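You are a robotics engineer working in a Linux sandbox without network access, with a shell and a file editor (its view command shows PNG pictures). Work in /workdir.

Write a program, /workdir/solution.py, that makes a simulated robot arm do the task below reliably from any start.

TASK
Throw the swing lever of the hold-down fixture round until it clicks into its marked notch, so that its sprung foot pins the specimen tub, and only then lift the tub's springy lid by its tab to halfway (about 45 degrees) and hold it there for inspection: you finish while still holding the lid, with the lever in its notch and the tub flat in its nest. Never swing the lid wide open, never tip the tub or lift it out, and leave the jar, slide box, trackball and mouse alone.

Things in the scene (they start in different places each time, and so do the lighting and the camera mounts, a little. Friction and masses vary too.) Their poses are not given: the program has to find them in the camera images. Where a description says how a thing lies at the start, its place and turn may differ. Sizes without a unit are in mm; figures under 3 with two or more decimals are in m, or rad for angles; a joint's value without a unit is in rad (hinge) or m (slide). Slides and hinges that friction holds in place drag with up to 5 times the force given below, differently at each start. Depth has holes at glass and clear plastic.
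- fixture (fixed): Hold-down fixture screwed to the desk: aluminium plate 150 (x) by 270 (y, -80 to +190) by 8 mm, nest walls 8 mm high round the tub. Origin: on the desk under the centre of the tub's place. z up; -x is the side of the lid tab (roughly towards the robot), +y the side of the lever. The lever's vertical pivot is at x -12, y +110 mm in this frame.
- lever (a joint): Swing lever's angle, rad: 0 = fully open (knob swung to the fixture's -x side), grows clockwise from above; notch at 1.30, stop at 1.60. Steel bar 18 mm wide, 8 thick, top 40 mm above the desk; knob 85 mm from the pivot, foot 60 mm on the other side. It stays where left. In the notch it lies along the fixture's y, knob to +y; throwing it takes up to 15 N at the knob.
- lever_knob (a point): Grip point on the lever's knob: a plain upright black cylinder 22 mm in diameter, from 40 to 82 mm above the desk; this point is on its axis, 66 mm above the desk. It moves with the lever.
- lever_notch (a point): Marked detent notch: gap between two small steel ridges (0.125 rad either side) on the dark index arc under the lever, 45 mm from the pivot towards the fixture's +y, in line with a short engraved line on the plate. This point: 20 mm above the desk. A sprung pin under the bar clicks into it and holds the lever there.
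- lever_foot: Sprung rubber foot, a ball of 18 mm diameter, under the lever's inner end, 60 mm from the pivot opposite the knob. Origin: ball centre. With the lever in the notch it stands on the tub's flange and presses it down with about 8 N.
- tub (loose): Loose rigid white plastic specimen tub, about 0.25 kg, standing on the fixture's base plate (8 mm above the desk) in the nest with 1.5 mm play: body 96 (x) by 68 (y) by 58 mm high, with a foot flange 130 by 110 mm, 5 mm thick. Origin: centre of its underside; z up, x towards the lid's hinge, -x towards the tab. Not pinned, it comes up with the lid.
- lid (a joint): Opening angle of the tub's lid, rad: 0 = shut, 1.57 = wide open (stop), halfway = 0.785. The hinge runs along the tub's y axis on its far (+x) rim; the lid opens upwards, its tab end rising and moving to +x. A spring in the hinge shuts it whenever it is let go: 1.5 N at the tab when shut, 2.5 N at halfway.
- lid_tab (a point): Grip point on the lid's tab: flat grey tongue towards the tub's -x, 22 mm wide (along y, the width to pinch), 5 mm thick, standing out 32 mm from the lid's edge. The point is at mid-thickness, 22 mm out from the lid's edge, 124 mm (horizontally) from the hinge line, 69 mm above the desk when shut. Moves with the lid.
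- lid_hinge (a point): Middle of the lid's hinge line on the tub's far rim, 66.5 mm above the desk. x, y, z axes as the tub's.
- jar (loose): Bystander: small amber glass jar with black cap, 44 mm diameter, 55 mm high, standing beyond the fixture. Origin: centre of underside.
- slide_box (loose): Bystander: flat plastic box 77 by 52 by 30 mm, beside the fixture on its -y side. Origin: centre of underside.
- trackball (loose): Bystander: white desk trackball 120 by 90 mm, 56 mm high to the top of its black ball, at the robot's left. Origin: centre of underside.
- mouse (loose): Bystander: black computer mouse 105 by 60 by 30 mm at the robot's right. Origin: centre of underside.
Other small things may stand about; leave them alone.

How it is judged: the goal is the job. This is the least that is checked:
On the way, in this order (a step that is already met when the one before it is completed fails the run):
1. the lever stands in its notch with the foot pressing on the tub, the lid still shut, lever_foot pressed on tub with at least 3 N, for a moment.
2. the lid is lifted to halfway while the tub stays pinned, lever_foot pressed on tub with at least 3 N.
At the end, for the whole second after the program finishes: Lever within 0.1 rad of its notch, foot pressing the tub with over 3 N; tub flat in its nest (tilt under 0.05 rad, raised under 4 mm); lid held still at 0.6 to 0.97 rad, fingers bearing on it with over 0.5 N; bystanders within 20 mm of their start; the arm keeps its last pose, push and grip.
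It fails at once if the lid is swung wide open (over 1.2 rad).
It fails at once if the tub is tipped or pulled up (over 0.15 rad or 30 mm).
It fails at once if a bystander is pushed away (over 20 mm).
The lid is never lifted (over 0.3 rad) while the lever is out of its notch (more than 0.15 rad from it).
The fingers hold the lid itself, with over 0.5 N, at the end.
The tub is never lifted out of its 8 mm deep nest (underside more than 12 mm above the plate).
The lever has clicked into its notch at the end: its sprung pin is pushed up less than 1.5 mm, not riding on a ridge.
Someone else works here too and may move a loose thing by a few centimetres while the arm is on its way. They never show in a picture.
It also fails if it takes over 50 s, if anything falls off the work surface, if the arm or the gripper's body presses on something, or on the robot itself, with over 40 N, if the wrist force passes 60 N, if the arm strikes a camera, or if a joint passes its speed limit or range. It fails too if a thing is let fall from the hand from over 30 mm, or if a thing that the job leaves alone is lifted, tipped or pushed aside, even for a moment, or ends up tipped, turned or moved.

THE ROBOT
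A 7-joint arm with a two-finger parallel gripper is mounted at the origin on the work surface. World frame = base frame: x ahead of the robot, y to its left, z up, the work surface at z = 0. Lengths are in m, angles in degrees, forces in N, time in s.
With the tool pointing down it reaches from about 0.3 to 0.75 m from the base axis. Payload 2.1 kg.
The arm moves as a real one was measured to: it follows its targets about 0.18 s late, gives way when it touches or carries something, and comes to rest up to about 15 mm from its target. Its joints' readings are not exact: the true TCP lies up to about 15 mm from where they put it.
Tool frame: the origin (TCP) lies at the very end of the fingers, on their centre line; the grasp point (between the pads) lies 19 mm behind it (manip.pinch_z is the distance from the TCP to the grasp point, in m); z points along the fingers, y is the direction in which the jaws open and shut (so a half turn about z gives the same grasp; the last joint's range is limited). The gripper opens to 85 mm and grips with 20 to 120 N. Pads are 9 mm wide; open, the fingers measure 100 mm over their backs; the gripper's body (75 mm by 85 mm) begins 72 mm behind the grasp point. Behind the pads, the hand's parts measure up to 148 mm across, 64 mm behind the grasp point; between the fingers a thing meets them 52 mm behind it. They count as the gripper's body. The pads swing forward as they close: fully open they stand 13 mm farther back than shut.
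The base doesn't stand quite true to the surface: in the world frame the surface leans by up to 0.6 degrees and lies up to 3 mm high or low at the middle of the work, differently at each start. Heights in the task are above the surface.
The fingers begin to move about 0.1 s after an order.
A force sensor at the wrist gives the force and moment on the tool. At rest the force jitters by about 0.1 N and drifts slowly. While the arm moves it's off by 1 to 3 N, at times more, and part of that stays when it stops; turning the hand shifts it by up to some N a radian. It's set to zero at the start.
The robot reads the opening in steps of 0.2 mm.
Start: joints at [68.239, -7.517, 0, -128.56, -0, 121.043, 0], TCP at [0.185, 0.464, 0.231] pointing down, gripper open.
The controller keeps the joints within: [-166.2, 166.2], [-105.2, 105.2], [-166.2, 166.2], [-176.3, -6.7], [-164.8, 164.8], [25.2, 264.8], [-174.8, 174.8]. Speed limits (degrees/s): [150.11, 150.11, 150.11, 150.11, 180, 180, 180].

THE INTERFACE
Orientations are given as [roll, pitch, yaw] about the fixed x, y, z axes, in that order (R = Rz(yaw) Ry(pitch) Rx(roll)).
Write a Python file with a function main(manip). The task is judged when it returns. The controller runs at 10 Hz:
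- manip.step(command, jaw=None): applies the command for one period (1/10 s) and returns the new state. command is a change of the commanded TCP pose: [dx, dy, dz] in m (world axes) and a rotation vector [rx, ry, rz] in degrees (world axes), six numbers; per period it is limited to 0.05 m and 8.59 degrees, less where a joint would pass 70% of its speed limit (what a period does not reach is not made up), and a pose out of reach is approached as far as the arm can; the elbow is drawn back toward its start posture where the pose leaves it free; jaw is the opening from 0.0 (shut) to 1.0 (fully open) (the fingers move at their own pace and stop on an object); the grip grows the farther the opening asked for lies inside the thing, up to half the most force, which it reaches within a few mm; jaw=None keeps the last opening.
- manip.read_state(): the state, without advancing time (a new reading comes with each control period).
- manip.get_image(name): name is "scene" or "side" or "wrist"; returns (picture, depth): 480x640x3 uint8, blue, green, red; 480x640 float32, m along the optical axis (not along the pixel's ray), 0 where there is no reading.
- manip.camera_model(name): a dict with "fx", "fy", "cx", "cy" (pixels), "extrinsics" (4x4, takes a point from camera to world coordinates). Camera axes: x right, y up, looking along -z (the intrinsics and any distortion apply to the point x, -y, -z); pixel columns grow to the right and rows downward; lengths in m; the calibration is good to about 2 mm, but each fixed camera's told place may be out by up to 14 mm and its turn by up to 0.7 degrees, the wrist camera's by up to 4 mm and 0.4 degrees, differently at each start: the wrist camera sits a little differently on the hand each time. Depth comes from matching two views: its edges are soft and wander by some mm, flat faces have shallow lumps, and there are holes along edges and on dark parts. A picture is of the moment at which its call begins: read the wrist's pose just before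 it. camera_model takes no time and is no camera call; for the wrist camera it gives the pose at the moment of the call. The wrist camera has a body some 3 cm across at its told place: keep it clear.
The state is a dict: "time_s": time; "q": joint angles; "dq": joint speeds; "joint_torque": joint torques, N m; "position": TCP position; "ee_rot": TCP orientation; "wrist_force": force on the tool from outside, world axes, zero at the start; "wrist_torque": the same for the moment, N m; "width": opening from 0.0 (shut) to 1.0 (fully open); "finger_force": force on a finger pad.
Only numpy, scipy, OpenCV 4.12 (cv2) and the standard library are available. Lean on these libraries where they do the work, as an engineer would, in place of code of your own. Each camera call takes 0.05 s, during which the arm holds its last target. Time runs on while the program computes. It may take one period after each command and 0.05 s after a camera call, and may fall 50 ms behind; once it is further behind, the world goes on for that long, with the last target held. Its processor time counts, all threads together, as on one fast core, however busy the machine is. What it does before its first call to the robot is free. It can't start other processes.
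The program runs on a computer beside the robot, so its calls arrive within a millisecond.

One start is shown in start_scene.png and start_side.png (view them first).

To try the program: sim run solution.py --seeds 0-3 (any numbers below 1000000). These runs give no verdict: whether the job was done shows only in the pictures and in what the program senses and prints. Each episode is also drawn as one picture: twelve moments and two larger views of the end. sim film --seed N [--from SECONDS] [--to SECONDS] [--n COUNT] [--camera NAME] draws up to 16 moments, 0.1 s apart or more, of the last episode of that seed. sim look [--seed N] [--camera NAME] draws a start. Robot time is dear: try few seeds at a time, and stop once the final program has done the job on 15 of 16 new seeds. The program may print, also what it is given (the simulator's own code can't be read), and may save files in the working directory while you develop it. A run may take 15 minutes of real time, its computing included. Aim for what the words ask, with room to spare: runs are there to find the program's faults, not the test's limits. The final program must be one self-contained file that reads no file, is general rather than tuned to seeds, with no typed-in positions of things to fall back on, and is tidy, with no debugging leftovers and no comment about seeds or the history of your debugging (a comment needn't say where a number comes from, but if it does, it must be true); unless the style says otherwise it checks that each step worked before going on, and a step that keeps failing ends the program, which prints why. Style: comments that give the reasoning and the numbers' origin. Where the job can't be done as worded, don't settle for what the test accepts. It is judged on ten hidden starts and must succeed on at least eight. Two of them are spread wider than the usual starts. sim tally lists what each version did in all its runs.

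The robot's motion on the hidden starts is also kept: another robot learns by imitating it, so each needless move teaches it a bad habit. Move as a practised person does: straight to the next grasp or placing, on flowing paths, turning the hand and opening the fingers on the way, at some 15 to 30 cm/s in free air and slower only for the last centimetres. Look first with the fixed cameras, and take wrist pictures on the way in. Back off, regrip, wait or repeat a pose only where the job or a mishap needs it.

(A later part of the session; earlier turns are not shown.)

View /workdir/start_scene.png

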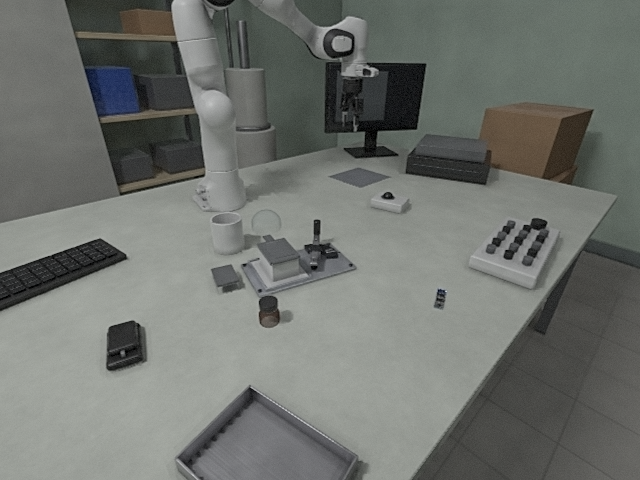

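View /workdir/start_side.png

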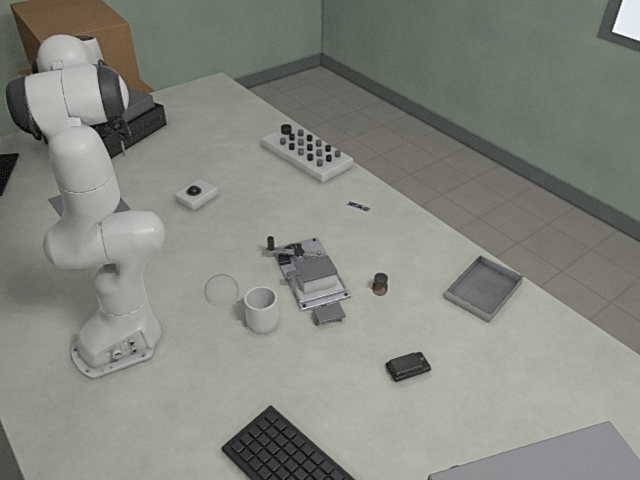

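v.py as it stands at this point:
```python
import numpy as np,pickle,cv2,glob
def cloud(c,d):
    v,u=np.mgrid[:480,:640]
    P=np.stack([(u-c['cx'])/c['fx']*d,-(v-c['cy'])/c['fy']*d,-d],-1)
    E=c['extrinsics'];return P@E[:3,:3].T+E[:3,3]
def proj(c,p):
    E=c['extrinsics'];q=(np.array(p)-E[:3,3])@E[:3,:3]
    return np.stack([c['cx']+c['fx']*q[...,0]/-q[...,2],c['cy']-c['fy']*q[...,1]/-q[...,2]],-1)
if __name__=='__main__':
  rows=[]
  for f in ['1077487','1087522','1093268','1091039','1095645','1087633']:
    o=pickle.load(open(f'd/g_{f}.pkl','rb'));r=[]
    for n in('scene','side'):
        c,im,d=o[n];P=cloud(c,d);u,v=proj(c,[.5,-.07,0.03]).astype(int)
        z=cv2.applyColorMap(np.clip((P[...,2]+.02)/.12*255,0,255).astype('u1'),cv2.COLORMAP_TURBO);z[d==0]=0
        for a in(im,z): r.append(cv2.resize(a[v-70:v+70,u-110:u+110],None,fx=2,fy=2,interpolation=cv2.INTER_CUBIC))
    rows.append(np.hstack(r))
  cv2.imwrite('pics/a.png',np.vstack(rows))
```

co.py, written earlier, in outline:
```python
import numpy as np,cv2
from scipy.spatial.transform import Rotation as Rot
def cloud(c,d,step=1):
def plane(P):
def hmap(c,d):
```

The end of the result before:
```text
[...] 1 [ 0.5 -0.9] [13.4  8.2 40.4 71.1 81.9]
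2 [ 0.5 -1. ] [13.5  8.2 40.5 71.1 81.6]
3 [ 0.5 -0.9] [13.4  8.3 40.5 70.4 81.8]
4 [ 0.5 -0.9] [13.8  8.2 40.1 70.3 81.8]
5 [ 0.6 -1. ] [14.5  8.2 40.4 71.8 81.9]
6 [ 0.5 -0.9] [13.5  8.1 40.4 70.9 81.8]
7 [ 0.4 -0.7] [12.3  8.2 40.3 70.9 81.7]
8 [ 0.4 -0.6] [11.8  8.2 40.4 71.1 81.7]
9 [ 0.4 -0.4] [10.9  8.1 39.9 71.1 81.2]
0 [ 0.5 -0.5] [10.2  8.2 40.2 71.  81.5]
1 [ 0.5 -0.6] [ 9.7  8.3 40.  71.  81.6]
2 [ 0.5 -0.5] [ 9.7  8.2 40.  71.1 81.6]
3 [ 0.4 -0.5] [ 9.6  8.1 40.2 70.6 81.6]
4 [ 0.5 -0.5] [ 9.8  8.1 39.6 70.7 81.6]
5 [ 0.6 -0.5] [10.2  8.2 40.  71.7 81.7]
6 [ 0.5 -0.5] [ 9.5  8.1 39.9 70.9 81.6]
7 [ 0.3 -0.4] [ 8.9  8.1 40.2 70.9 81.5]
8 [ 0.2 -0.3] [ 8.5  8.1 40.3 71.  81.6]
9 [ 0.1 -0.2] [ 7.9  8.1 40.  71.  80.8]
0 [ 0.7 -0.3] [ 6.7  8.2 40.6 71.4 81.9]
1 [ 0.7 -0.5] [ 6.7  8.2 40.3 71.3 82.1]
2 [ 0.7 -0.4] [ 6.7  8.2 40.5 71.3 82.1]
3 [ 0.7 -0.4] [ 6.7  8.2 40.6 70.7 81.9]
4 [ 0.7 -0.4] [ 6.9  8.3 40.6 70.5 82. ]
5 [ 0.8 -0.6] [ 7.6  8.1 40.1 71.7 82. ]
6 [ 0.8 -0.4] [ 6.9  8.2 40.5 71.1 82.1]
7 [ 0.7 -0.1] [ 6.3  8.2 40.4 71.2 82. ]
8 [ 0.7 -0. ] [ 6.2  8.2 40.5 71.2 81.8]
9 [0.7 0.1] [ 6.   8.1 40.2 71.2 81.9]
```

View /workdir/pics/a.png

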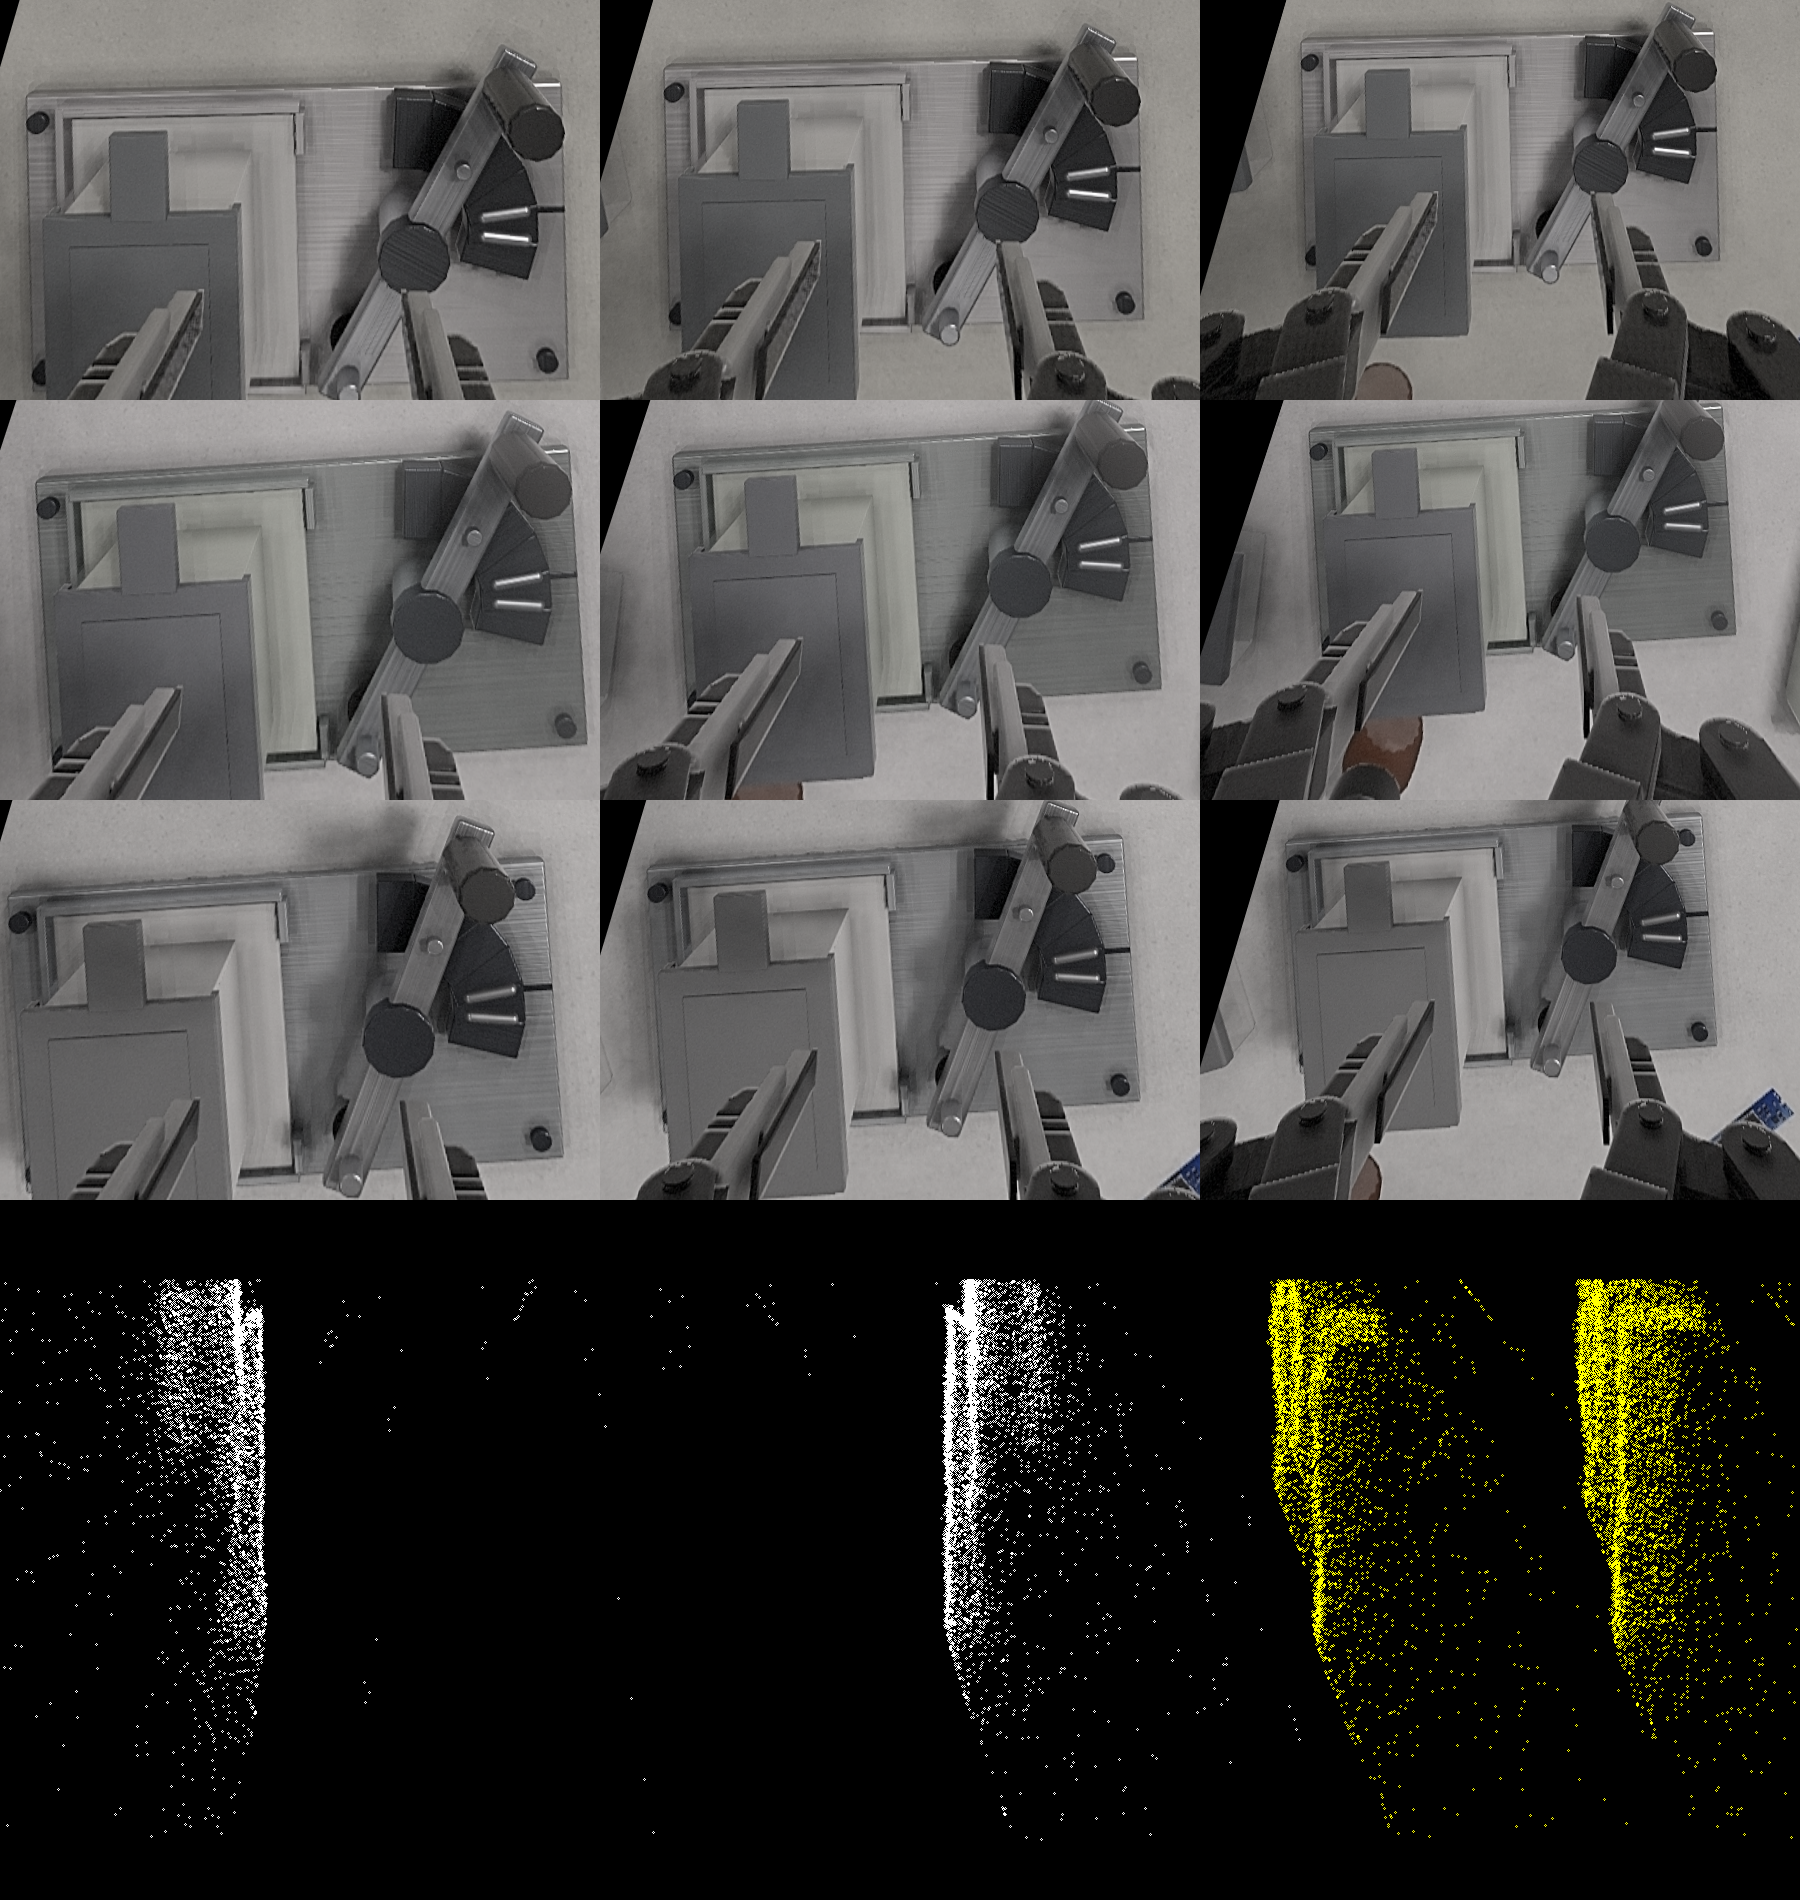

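```bash
cd /workdir; cat > v4.py <<'E'
from v import *
import co
from scipy.spatial.transform import Rotation as Rot
np.set_printoptions(suppress=True,precision=1)
r=[]
for f in sorted(glob.glob('d/g_*')):
    o=pickle.load(open(f,'rb'));c,im,d=o['wrist'];s=o['st'];R=Rot.from_euler('xyz',s['ee_rot'],degrees=True).as_matrix()
    T=(co.cloud(c,d)-s['position'])@R*1e3
    T=T[(T[:,2]<-38)&(T[:,2]>-52)&(abs(T[:,0])<18)]
    out=[]
    for sg in(-1,1):
        Q=T[(T[:,1]*sg>35)&(T[:,1]*sg<56)]
        out+=[*np.percentile(Q[:,0],[10,25]),sg*np.percentile(sg*Q[:,1],5)]
    print(np.array(out))
    g=np.mgrid[-700:50,-150:150]*.0001
    W=np.stack([g[1],0*g[0]+((out[2]+out[5])/2-42.5)*1e-3,g[0]],-1)@R.T+s['position']
    a=cv2.convertScaleAbs(cv2.remap(im,proj(c,W).astype('f4'),None,2),alpha=1.8);a[:,150]=(0,0,255);a[570]=(0,0,255);r.append(a)
cv2.imwrite('pics/a.png',np.hstack(r))
E
python3 v4.py
```

View /workdir/pics/a.png

```text
[ -6.1  -5.2 -43.5  -5.6  -4.2  41.8]
[ -6.8  -5.9 -39.2  -6.4  -5.4  45.6]
[-10.7  -9.6 -43.4 -10.9  -9.6  42.2]
[ -8.3  -7.3 -42.2  -7.7  -6.5  42.8]
[ -4.9  -4.  -42.9  -4.9  -4.1  42.6]
[ -8.9  -8.  -42.3  -8.2  -6.9  43.4]
```

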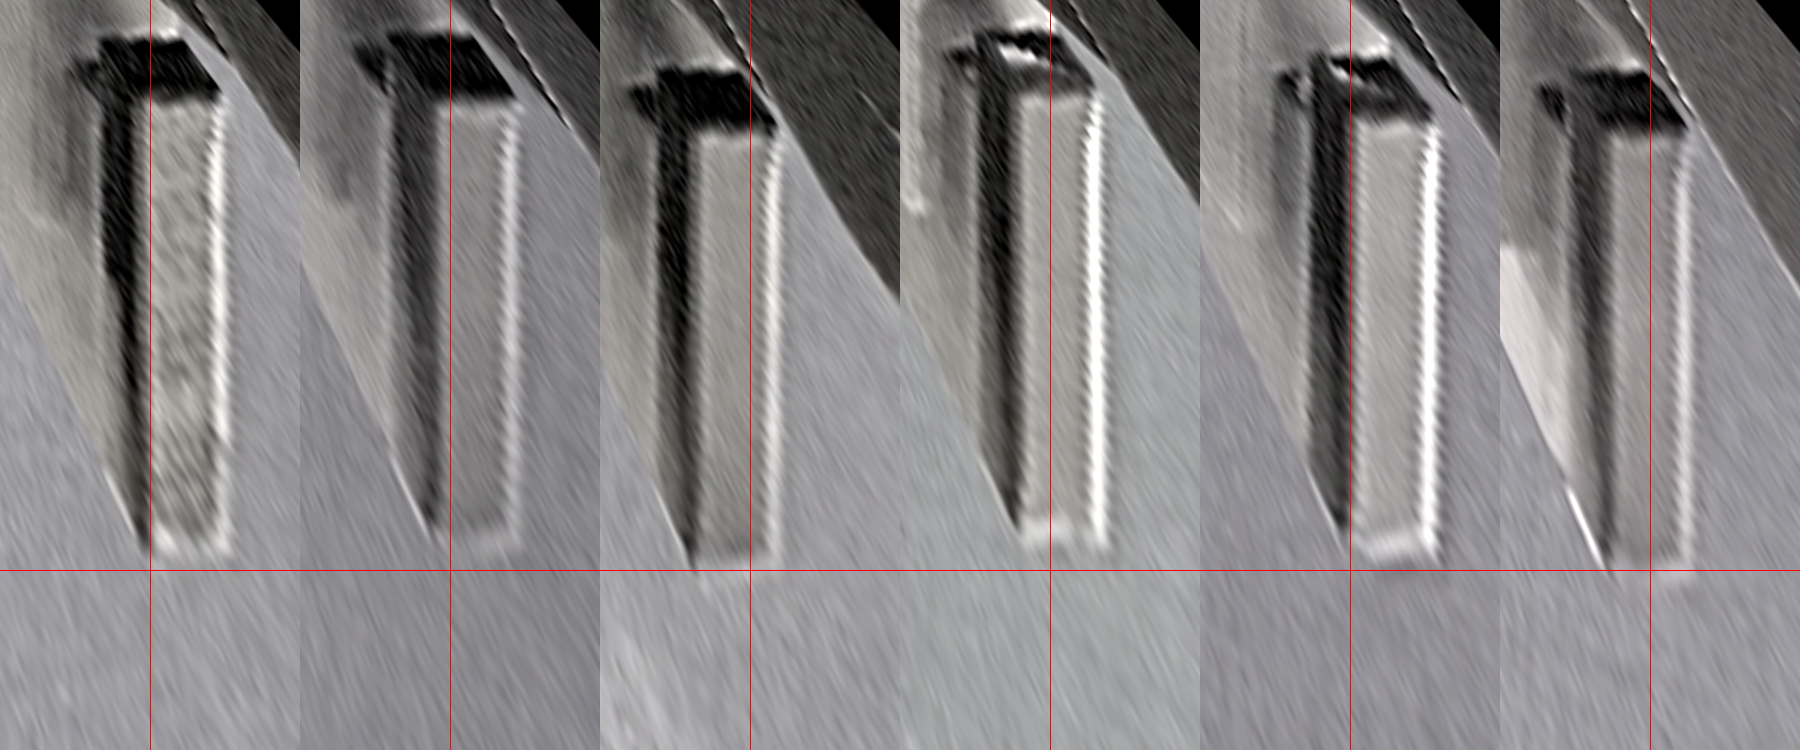

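```bash
cd /workdir; cat > solution.py <<'E'
"""Throw the fixture's lever into its notch, then hold the tub's lid half open.

Lengths are in m and angles in rad. The "fixture frame" is the task's: origin on
the desk under the tub, -x towards the tab, +y towards the lever.
"""
from dataclasses import dataclass, replace

import cv2
import numpy as np
from scipy.optimize import least_squares
from scipy.spatial.transform import Rotation as Rot

# Geometry given in the task.
PLATE_TOP, BAR_TOP, LID_TOP, KNOB_TOP = 0.008, 0.040, 0.0715, 0.082
PIVOT = np.array([-0.012, 0.110])
KNOB_ARM, KNOB_RADIUS = 0.085, 0.011
NOTCH = 1.30
HALFWAY = 0.785
HINGE = np.array([0.051, 0.0, 0.0665])
TAB = np.array([HINGE[0] - 0.124, 0.0, 0.069])
LID_HALF = (0.051, 0.037)
GRIP_WIDTH, FULL_OPENING = 0.022, 0.085
PERIOD, LAG = 0.1, 0.18
JAW_READY = 0.6
DOWN = Rot.from_euler("x", np.pi)


class StepFailed(Exception):
    """A step of the job did not work; the message says why."""


@dataclass
class Fixture:
    origin: np.ndarray
    turn: Rot
    lever: float

    def to_world(self, points):
        return points @ self.turn.as_matrix().T + self.origin

    def to_local(self, points):
        return (points - self.origin) @ self.turn.as_matrix()


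def lever_direction(angle):
    return np.array([np.sin(angle - NOTCH), np.cos(angle - NOTCH)])


def lever_angle(points):
    return NOTCH + np.arctan2(points[..., 0] - PIVOT[0], points[..., 1] - PIVOT[1])


def depth_points(model, depth):
    rows, cols = np.ogrid[:depth.shape[0], :depth.shape[1]]
    points = np.stack([(cols - model["cx"]) / model["fx"] * depth,
                       (model["cy"] - rows) / model["fy"] * depth, -depth], -1)
    points[depth <= 0] = np.nan
    pose = np.asarray(model["extrinsics"])
    return points @ pose[:3, :3].T + pose[:3, 3]


def fit_plane(points, bands=(0.015, 0.008, 0.004, 0.003)):
    points = points[::max(1, len(points) // 2000)]
    terms = np.c_[points[:, :2], np.ones(len(points))]
    plane = np.array([0.0, 0.0, np.median(points[:, 2])])
    for band in bands:
        near = np.abs(points[:, 2] - terms @ plane) < band
        plane = np.linalg.lstsq(terms[near], points[near, 2], rcond=None)[0]
    return plane


def box_distance(xy, centre, half):
    return np.maximum(np.abs(xy[..., 0] - centre[0]) - half[0], np.abs(xy[..., 1] - centre[1]) - half[1])


def plate_distance(xy, lever=None):
    return box_distance(xy, (0.0, 0.055), (0.075, 0.135))


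def lid_distance(xy, lever=None):
    return np.minimum(box_distance(xy, (0.0, 0.0), LID_HALF),
                      box_distance(xy, (-LID_HALF[0], 0.0), (0.032, 0.011)))


def bar_distance(xy, lever):
    along = lever_direction(lever)
    bar = (xy - PIVOT) @ np.array([along, [along[1], -along[0]]]).T
    return np.minimum(box_distance(bar, (0.018, 0.0), (0.086, 0.009)), np.linalg.norm(bar, axis=-1) - 0.015)


def knob_distance(xy, lever):
    return np.linalg.norm(xy - PIVOT - KNOB_ARM * lever_direction(lever), axis=-1) - KNOB_RADIUS


PARTS = {"plate": (PLATE_TOP, plate_distance), "bar": (BAR_TOP, bar_distance),
         "lid": (LID_TOP, lid_distance), "knob": (KNOB_TOP, knob_distance)}
MAP_CORNER, MAP_SHAPE, MAP_CELL = np.array([0.15, -0.55]), (160, 220), 0.005


def height_map(manip, camera):
    points = depth_points(manip.camera_model(camera), manip.get_image(camera)[1])
    points = points[(points[..., 2] > -0.05) & (points[..., 2] < 0.2)]
    cells = np.floor((points[:, :2] - MAP_CORNER) / MAP_CELL).astype(int)
    inside = ((cells >= 0) & (cells < MAP_SHAPE)).all(1)
    points, cells = points[inside], cells[inside]
    desk = fit_plane(points)
    heights = np.full(MAP_SHAPE, np.nan)
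    np.fmax.at(heights, tuple(cells.T), points[:, 2] - points[:, :2] @ desk[:2] - desk[2])
    return heights


def find_fixture(manip):
    maps = np.array([height_map(manip, camera) for camera in ("scene", "side")])
    at_lid = (np.abs(maps - LID_TOP) < 0.013).mean(0)
    low, high = (maps < 0.03).mean(0), (maps > 0.088).mean(0)
    raised = ((maps > 0.025) & (maps < 0.095)).mean(0)
    offsets = np.moveaxis(np.mgrid[-30:31, -30:31], 0, -1) * MAP_CELL

    def total(evidence, region):
        return cv2.filter2D(np.float32(evidence), -1, np.float32(region), borderType=cv2.BORDER_CONSTANT)

    best, fixture = 0.35, None
    for yaw in np.radians(np.arange(-90, 91, 5)):
        turn = Rot.from_euler("z", yaw)
        xy = offsets @ turn.as_matrix()[:2, :2]
        lid = lid_distance(xy) < 0
        moat = (box_distance(xy, (0, 0), (0.085, 0.07)) < 0) & ~lid
        hub = np.linalg.norm(xy - PIVOT, axis=-1) < 0.03
        score = (total(at_lid - low - high, lid) - total(at_lid + high, moat) + total(raised, hub)) / lid.sum()
        if score.max() > best:
            best = score.max()
            cell = np.array(np.unravel_index(score.argmax(), MAP_SHAPE))
            fixture = Fixture(np.append(MAP_CORNER + (cell + 0.5) * MAP_CELL, 0.0), turn, 0.0)
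    if fixture is None:
        return None
    cells = np.argwhere((maps > 0.055) & (maps < 0.095))[:, 1:]
    tall = fixture.to_local(np.c_[MAP_CORNER + (cells + 0.5) * MAP_CELL, np.zeros(len(cells))])
    print("coarse", best)  #D
    return replace(fixture, lever=knob_bearing(tall, 0.0))


def knob_bearing(points, default):
    angles = lever_angle(points)
    on_arc = ((np.abs(np.linalg.norm(points[:, :2] - PIVOT, axis=1) - KNOB_ARM) < 0.035)
              & (angles > -0.4) & (angles < 1.9))
    return float(np.median(angles[on_arc])) if on_arc.any() else default


def mount_error(manip):
    state = manip.read_state()
    points = depth_points(manip.camera_model("wrist"), manip.get_image("wrist")[1]).reshape(-1, 3)
    x, y, z = ((points - state["position"]) @ Rot.from_euler("xyz", state["ee_rot"], degrees=True).as_matrix()).T
    errors = []
    for side in (-1, 1):
        finger = (np.abs(z + 0.045) < 0.007) & (np.abs(x) < 0.018) & (side * y > 0.035) & (side * y < 0.056)
        if finger.sum() < 50:
            return None
        errors.append([np.percentile(x[finger], 10) + 0.0085, side * np.percentile(side * y[finger], 5), 0.0])
    return np.mean(errors, 0)


def level_on_desk(fixture, points):
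    local = fixture.to_local(points[::4, ::4])
    local = local[(plate_distance(local) > 0.02) & (plate_distance(local) < 0.2) & (np.abs(local[..., 2]) < 0.035)]
    if len(local) < 500:
        return fixture
    a, b, c = fit_plane(local)
    return replace(fixture, origin=fixture.to_world(np.array([0, 0, c])), turn=fixture.turn * Rot.from_rotvec([b, -a, 0]))


def outline(local, eye, top):
    level = top - 0.004
    height = local[..., 2]
    below = cv2.dilate(np.uint8(height < level), np.ones((3, 3), np.uint8))
    hidden = cv2.dilate(np.uint8(height > top + 0.01), np.ones((13, 13), np.uint8))
    edge = local[(height >= level) & (below > 0) & (hidden == 0)][::3]
    return (eye + (edge - eye) * ((level - eye[2]) / (edge[:, 2:] - eye[2])))[:, :2]


def refine(fixture, view, parts=tuple(PARTS), gates=(0.012, 0.004)):
    points, eye = view
    fixture = level_on_desk(fixture, points)
    local, eye = fixture.to_local(points), fixture.to_local(eye)
    edges = {name: outline(local, eye, PARTS[name][0]) for name in parts}
    lever = knob_bearing(edges["knob"], fixture.lever) if "knob" in edges else fixture.lever

    def distances(guess, name, xy):
        cos, sin = np.cos(guess[2]), np.sin(guess[2])
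        return PARTS[name][1]((xy - guess[:2]) @ np.array([[cos, -sin], [sin, cos]]), guess[3])

    guess = prior = np.array([0.0, 0.0, 0.0, lever])
    for gate in gates:
        near = {name: xy[np.abs(distances(guess, name, xy)) < gate] for name, xy in edges.items()}
        guess = least_squares(
            lambda g: np.concatenate([distances(g, name, xy) for name, xy in near.items()]
                                     + [(g - prior) * [0.2, 0.2, 0.02, 0.02]]),
            guess, loss="soft_l1", f_scale=gate / 4, x_scale=[1, 1, 10, 10], max_nfev=10).x
    counts = {name: int((np.abs(distances(guess, name, xy)) < 0.002).sum()) for name, xy in edges.items()}
    print("  fit", (guess[:2] * 1e3).round(1), guess[2:].round(3), {n: (counts[n], len(edges[n])) for n in edges})  #D
    if min(counts.values()) < 10:
        return None
    return Fixture(fixture.to_world(np.array([guess[0], guess[1], 0.0])),
                   fixture.turn * Rot.from_euler("z", guess[2]), guess[3])


def fill_holes(depth):
    valid = cv2.blur(np.float32(depth > 0), (5, 5))
    return np.where(depth > 0, depth, np.where(valid > 0.1, cv2.blur(depth, (5, 5)) / np.maximum(valid, 0.1), 0))
E
cat > t1.py <<'E'
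from solution import *
import pickle,glob,time
rows=[]
for f in sorted(glob.glob('d/s_*')):
  b,log,pics=pickle.load(open(f,'rb'));r=[]
  for i,(s,c,im,d) in enumerate(pics):
    t=time.process_time();view=depth_points(c,fill_holes(d)),c['extrinsics'][:3,3]
    fx=refine(Fixture(np.array([b[1],b[2],0]),Rot.from_euler('z',b[3]),.2),view,gates=(.035,.012,.004))
    if i in(1,7) :
      A=np.zeros((660,900,3),'u1');g=np.moveaxis(np.mgrid[-360:300,-280:620],0,-1)/3000
      for n,(top,fn) in PARTS.items():
        A[abs(fn(g,fx.lever))<.0002]=(0,0,255)
        for p in outline(fx.to_local(view[0]),fx.to_local(view[1]),top):cv2.circle(A,(int(p[1]*3000+280),int(p[0]*3000+360)),1,(0,255,0))
      r.append(A)
  rows.append(np.hstack(r))
  ref=np.array([l[0] for l in log]);P=np.array([l[1]['position'] for l in log])
  print([(k,np.abs(P[5:18]-np.array([np.interp(np.arange(5,18)-k,np.arange(len(ref)),ref[:,j]) for j in range(3)]).T).mean().round(4)) for k in(1,1.2,1.4,1.6,1.8,2,2.2)])
cv2.imwrite('pics/a.png',np.vstack(rows))
E
python3 t1.py
```

View /workdir/pics/a.png

```text
  fit [14.  -8.9] [0.021 0.251] {'plate': (260, 270), 'bar': (133, 215), 'lid': (62, 78), 'knob': (41, 48)}
  fit [ 13.2 -10.7] [0.021 0.251] {'plate': (264, 293), 'bar': (160, 202), 'lid': (154, 165), 'knob': (42, 49)}
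  fit [ 13.1 -10.3] [0.019 0.239] {'plate': (223, 227), 'bar': (163, 241), 'lid': (124, 129), 'knob': (47, 53)}
  fit [12.4 -7.6] [0.019 0.238] {'plate': (162, 162), 'bar': (156, 251), 'lid': (43, 64), 'knob': (67, 68)}
  fit [12.9 -7.4] [0.023 0.242] {'plate': (183, 191), 'bar': (42, 132), 'lid': (55, 74), 'knob': (66, 72)}
  fit [14.5 -9.4] [0.03  0.259] {'plate': (207, 239), 'bar': (248, 282), 'lid': (0, 20), 'knob': (68, 78)}
  fit [11.9 -7.9] [0.017 0.239] {'plate': (287, 292), 'bar': (162, 332), 'lid': (120, 137), 'knob': (77, 78)}
  fit [11.  -6.6] [0.023 0.248] {'plate': (338, 360), 'bar': (180, 251), 'lid': (252, 280), 'knob': (66, 67)}
  fit [10.  -5.6] [0.021 0.25 ] {'plate': (378, 409), 'bar': (177, 259), 'lid': (247, 292), 'knob': (79, 80)}
  fit [ 8.4 -3.5] [0.025 0.246] {'plate': (355, 400), 'bar': (225, 296), 'lid': (154, 178), 'knob': (0, 0)}
[(1, np.float64(0.0134)), (1.2, np.float64(0.0099)), (1.4, np.float64(0.0065)), (1.6, np.float64(0.0048)), (1.8, np.float64(0.0047)), (2, np.float64(0.0058)), (2.2, np.float64(0.0081))]
  fit [ 4.2 -3.1] [0.057 0.247] {'plate': (241, 251), 'bar': (132, 228), 'lid': (94, 97), 'knob': (40, 50)}
  fit [ 3.3 -3.3] [0.06  0.254] {'plate': (278, 291), 'bar': (152, 409), 'lid': (208, 218), 'knob': (35, 48)}
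  fit [ 3.1 -3. ] [0.058 0.248] {'plate': (221, 244), 'bar': (162, 457), 'lid': (124, 133), 'knob': (39, 52)}
  fit [ 2.7 -0.7] [0.061 0.25 ] {'plate': (193, 260), 'bar': (201, 379), 'lid': (68, 88), 'knob': (67, 69)}
  fit [ 2.5 -0.6] [0.057 0.246] {'plate': (236, 291), 'bar': (61, 400), 'lid': (69, 79), 'knob': (72, 72)}
  fit [ 4.3 -1.8] [0.066 0.259] {'plate': (250, 258), 'bar': (253, 680), 'lid': (0, 15), 'knob': (76, 79)}
  fit [ 1.8 -1.1] [0.056 0.245] {'plate': (294, 374), 'bar': (203, 728), 'lid': (130, 134), 'knob': (70, 73)}
  fit [0.6 0.3] [0.06  0.257] {'plate': (345, 462), 'bar': (180, 388), 'lid': (249, 282), 'knob': (70, 70)}
  fit [-0.4  1. ] [0.056 0.25 ] {'plate': (399, 493), 'bar': (204, 285), 'lid': (225, 283), 'knob': (75, 80)}
  fit [-1.8  3.5] [0.063 0.255] {'plate': (365, 423), 'bar': (229, 329), 'lid': (171, 181), 'knob': (0, 0)}
[(1, np.float64(0.0075)), (1.2, np.float64(0.0057)), (1.4, np.float64(0.0039)), (1.6, np.float64(0.0029)), (1.8, np.float64(0.0029)), (2, np.float64(0.0032)), (2.2, np.float64(0.0041))]
  fit [  8.8 -15.2] [0.058 0.148] {'plate': (247, 260), 'bar': (103, 199), 'lid': (62, 73), 'knob': (27, 45)}
  fit [  8.8 -16.9] [0.06  0.147] {'plate': (270, 305), 'bar': (128, 236), 'lid': (135, 145), 'knob': (35, 51)}
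  fit [  8.7 -16.4] [0.063 0.165] {'plate': (219, 247), 'bar': (125, 207), 'lid': (104, 106), 'knob': (37, 54)}
  fit [  8.6 -14.4] [0.065 0.146] {'plate': (150, 150), 'bar': (132, 227), 'lid': (28, 40), 'knob': (56, 66)}
  fit [  8.2 -14.8] [0.06  0.149] {'plate': (169, 196), 'bar': (92, 181), 'lid': (35, 50), 'knob': (61, 69)}
  fit [  8.5 -15.5] [0.061 0.15 ] {'plate': (210, 267), 'bar': (234, 347), 'lid': (0, 29), 'knob': (79, 83)}
  fit [  7.8 -14. ] [0.06  0.152] {'plate': (274, 292), 'bar': (179, 300), 'lid': (162, 162), 'knob': (66, 74)}
  fit [  7.6 -12.5] [0.064 0.152] {'plate': (312, 364), 'bar': (174, 245), 'lid': (249, 273), 'knob': (59, 63)}
  fit [  6.9 -11.3] [0.065 0.156] {'plate': (341, 404), 'bar': (164, 232), 'lid': (257, 296), 'knob': (75, 75)}
  fit [ 5.5 -9.5] [0.066 0.153] {'plate': (324, 373), 'bar': (221, 313), 'lid': (189, 245), 'knob': (52, 52)}
[(1, np.float64(0.0138)), (1.2, np.float64(0.0103)), (1.4, np.float64(0.0068)), (1.6, np.float64(0.005)), (1.8, np.float64(0.0049)), (2, np.float64(0.006)), (2.2, np.float64(0.0085))]
```

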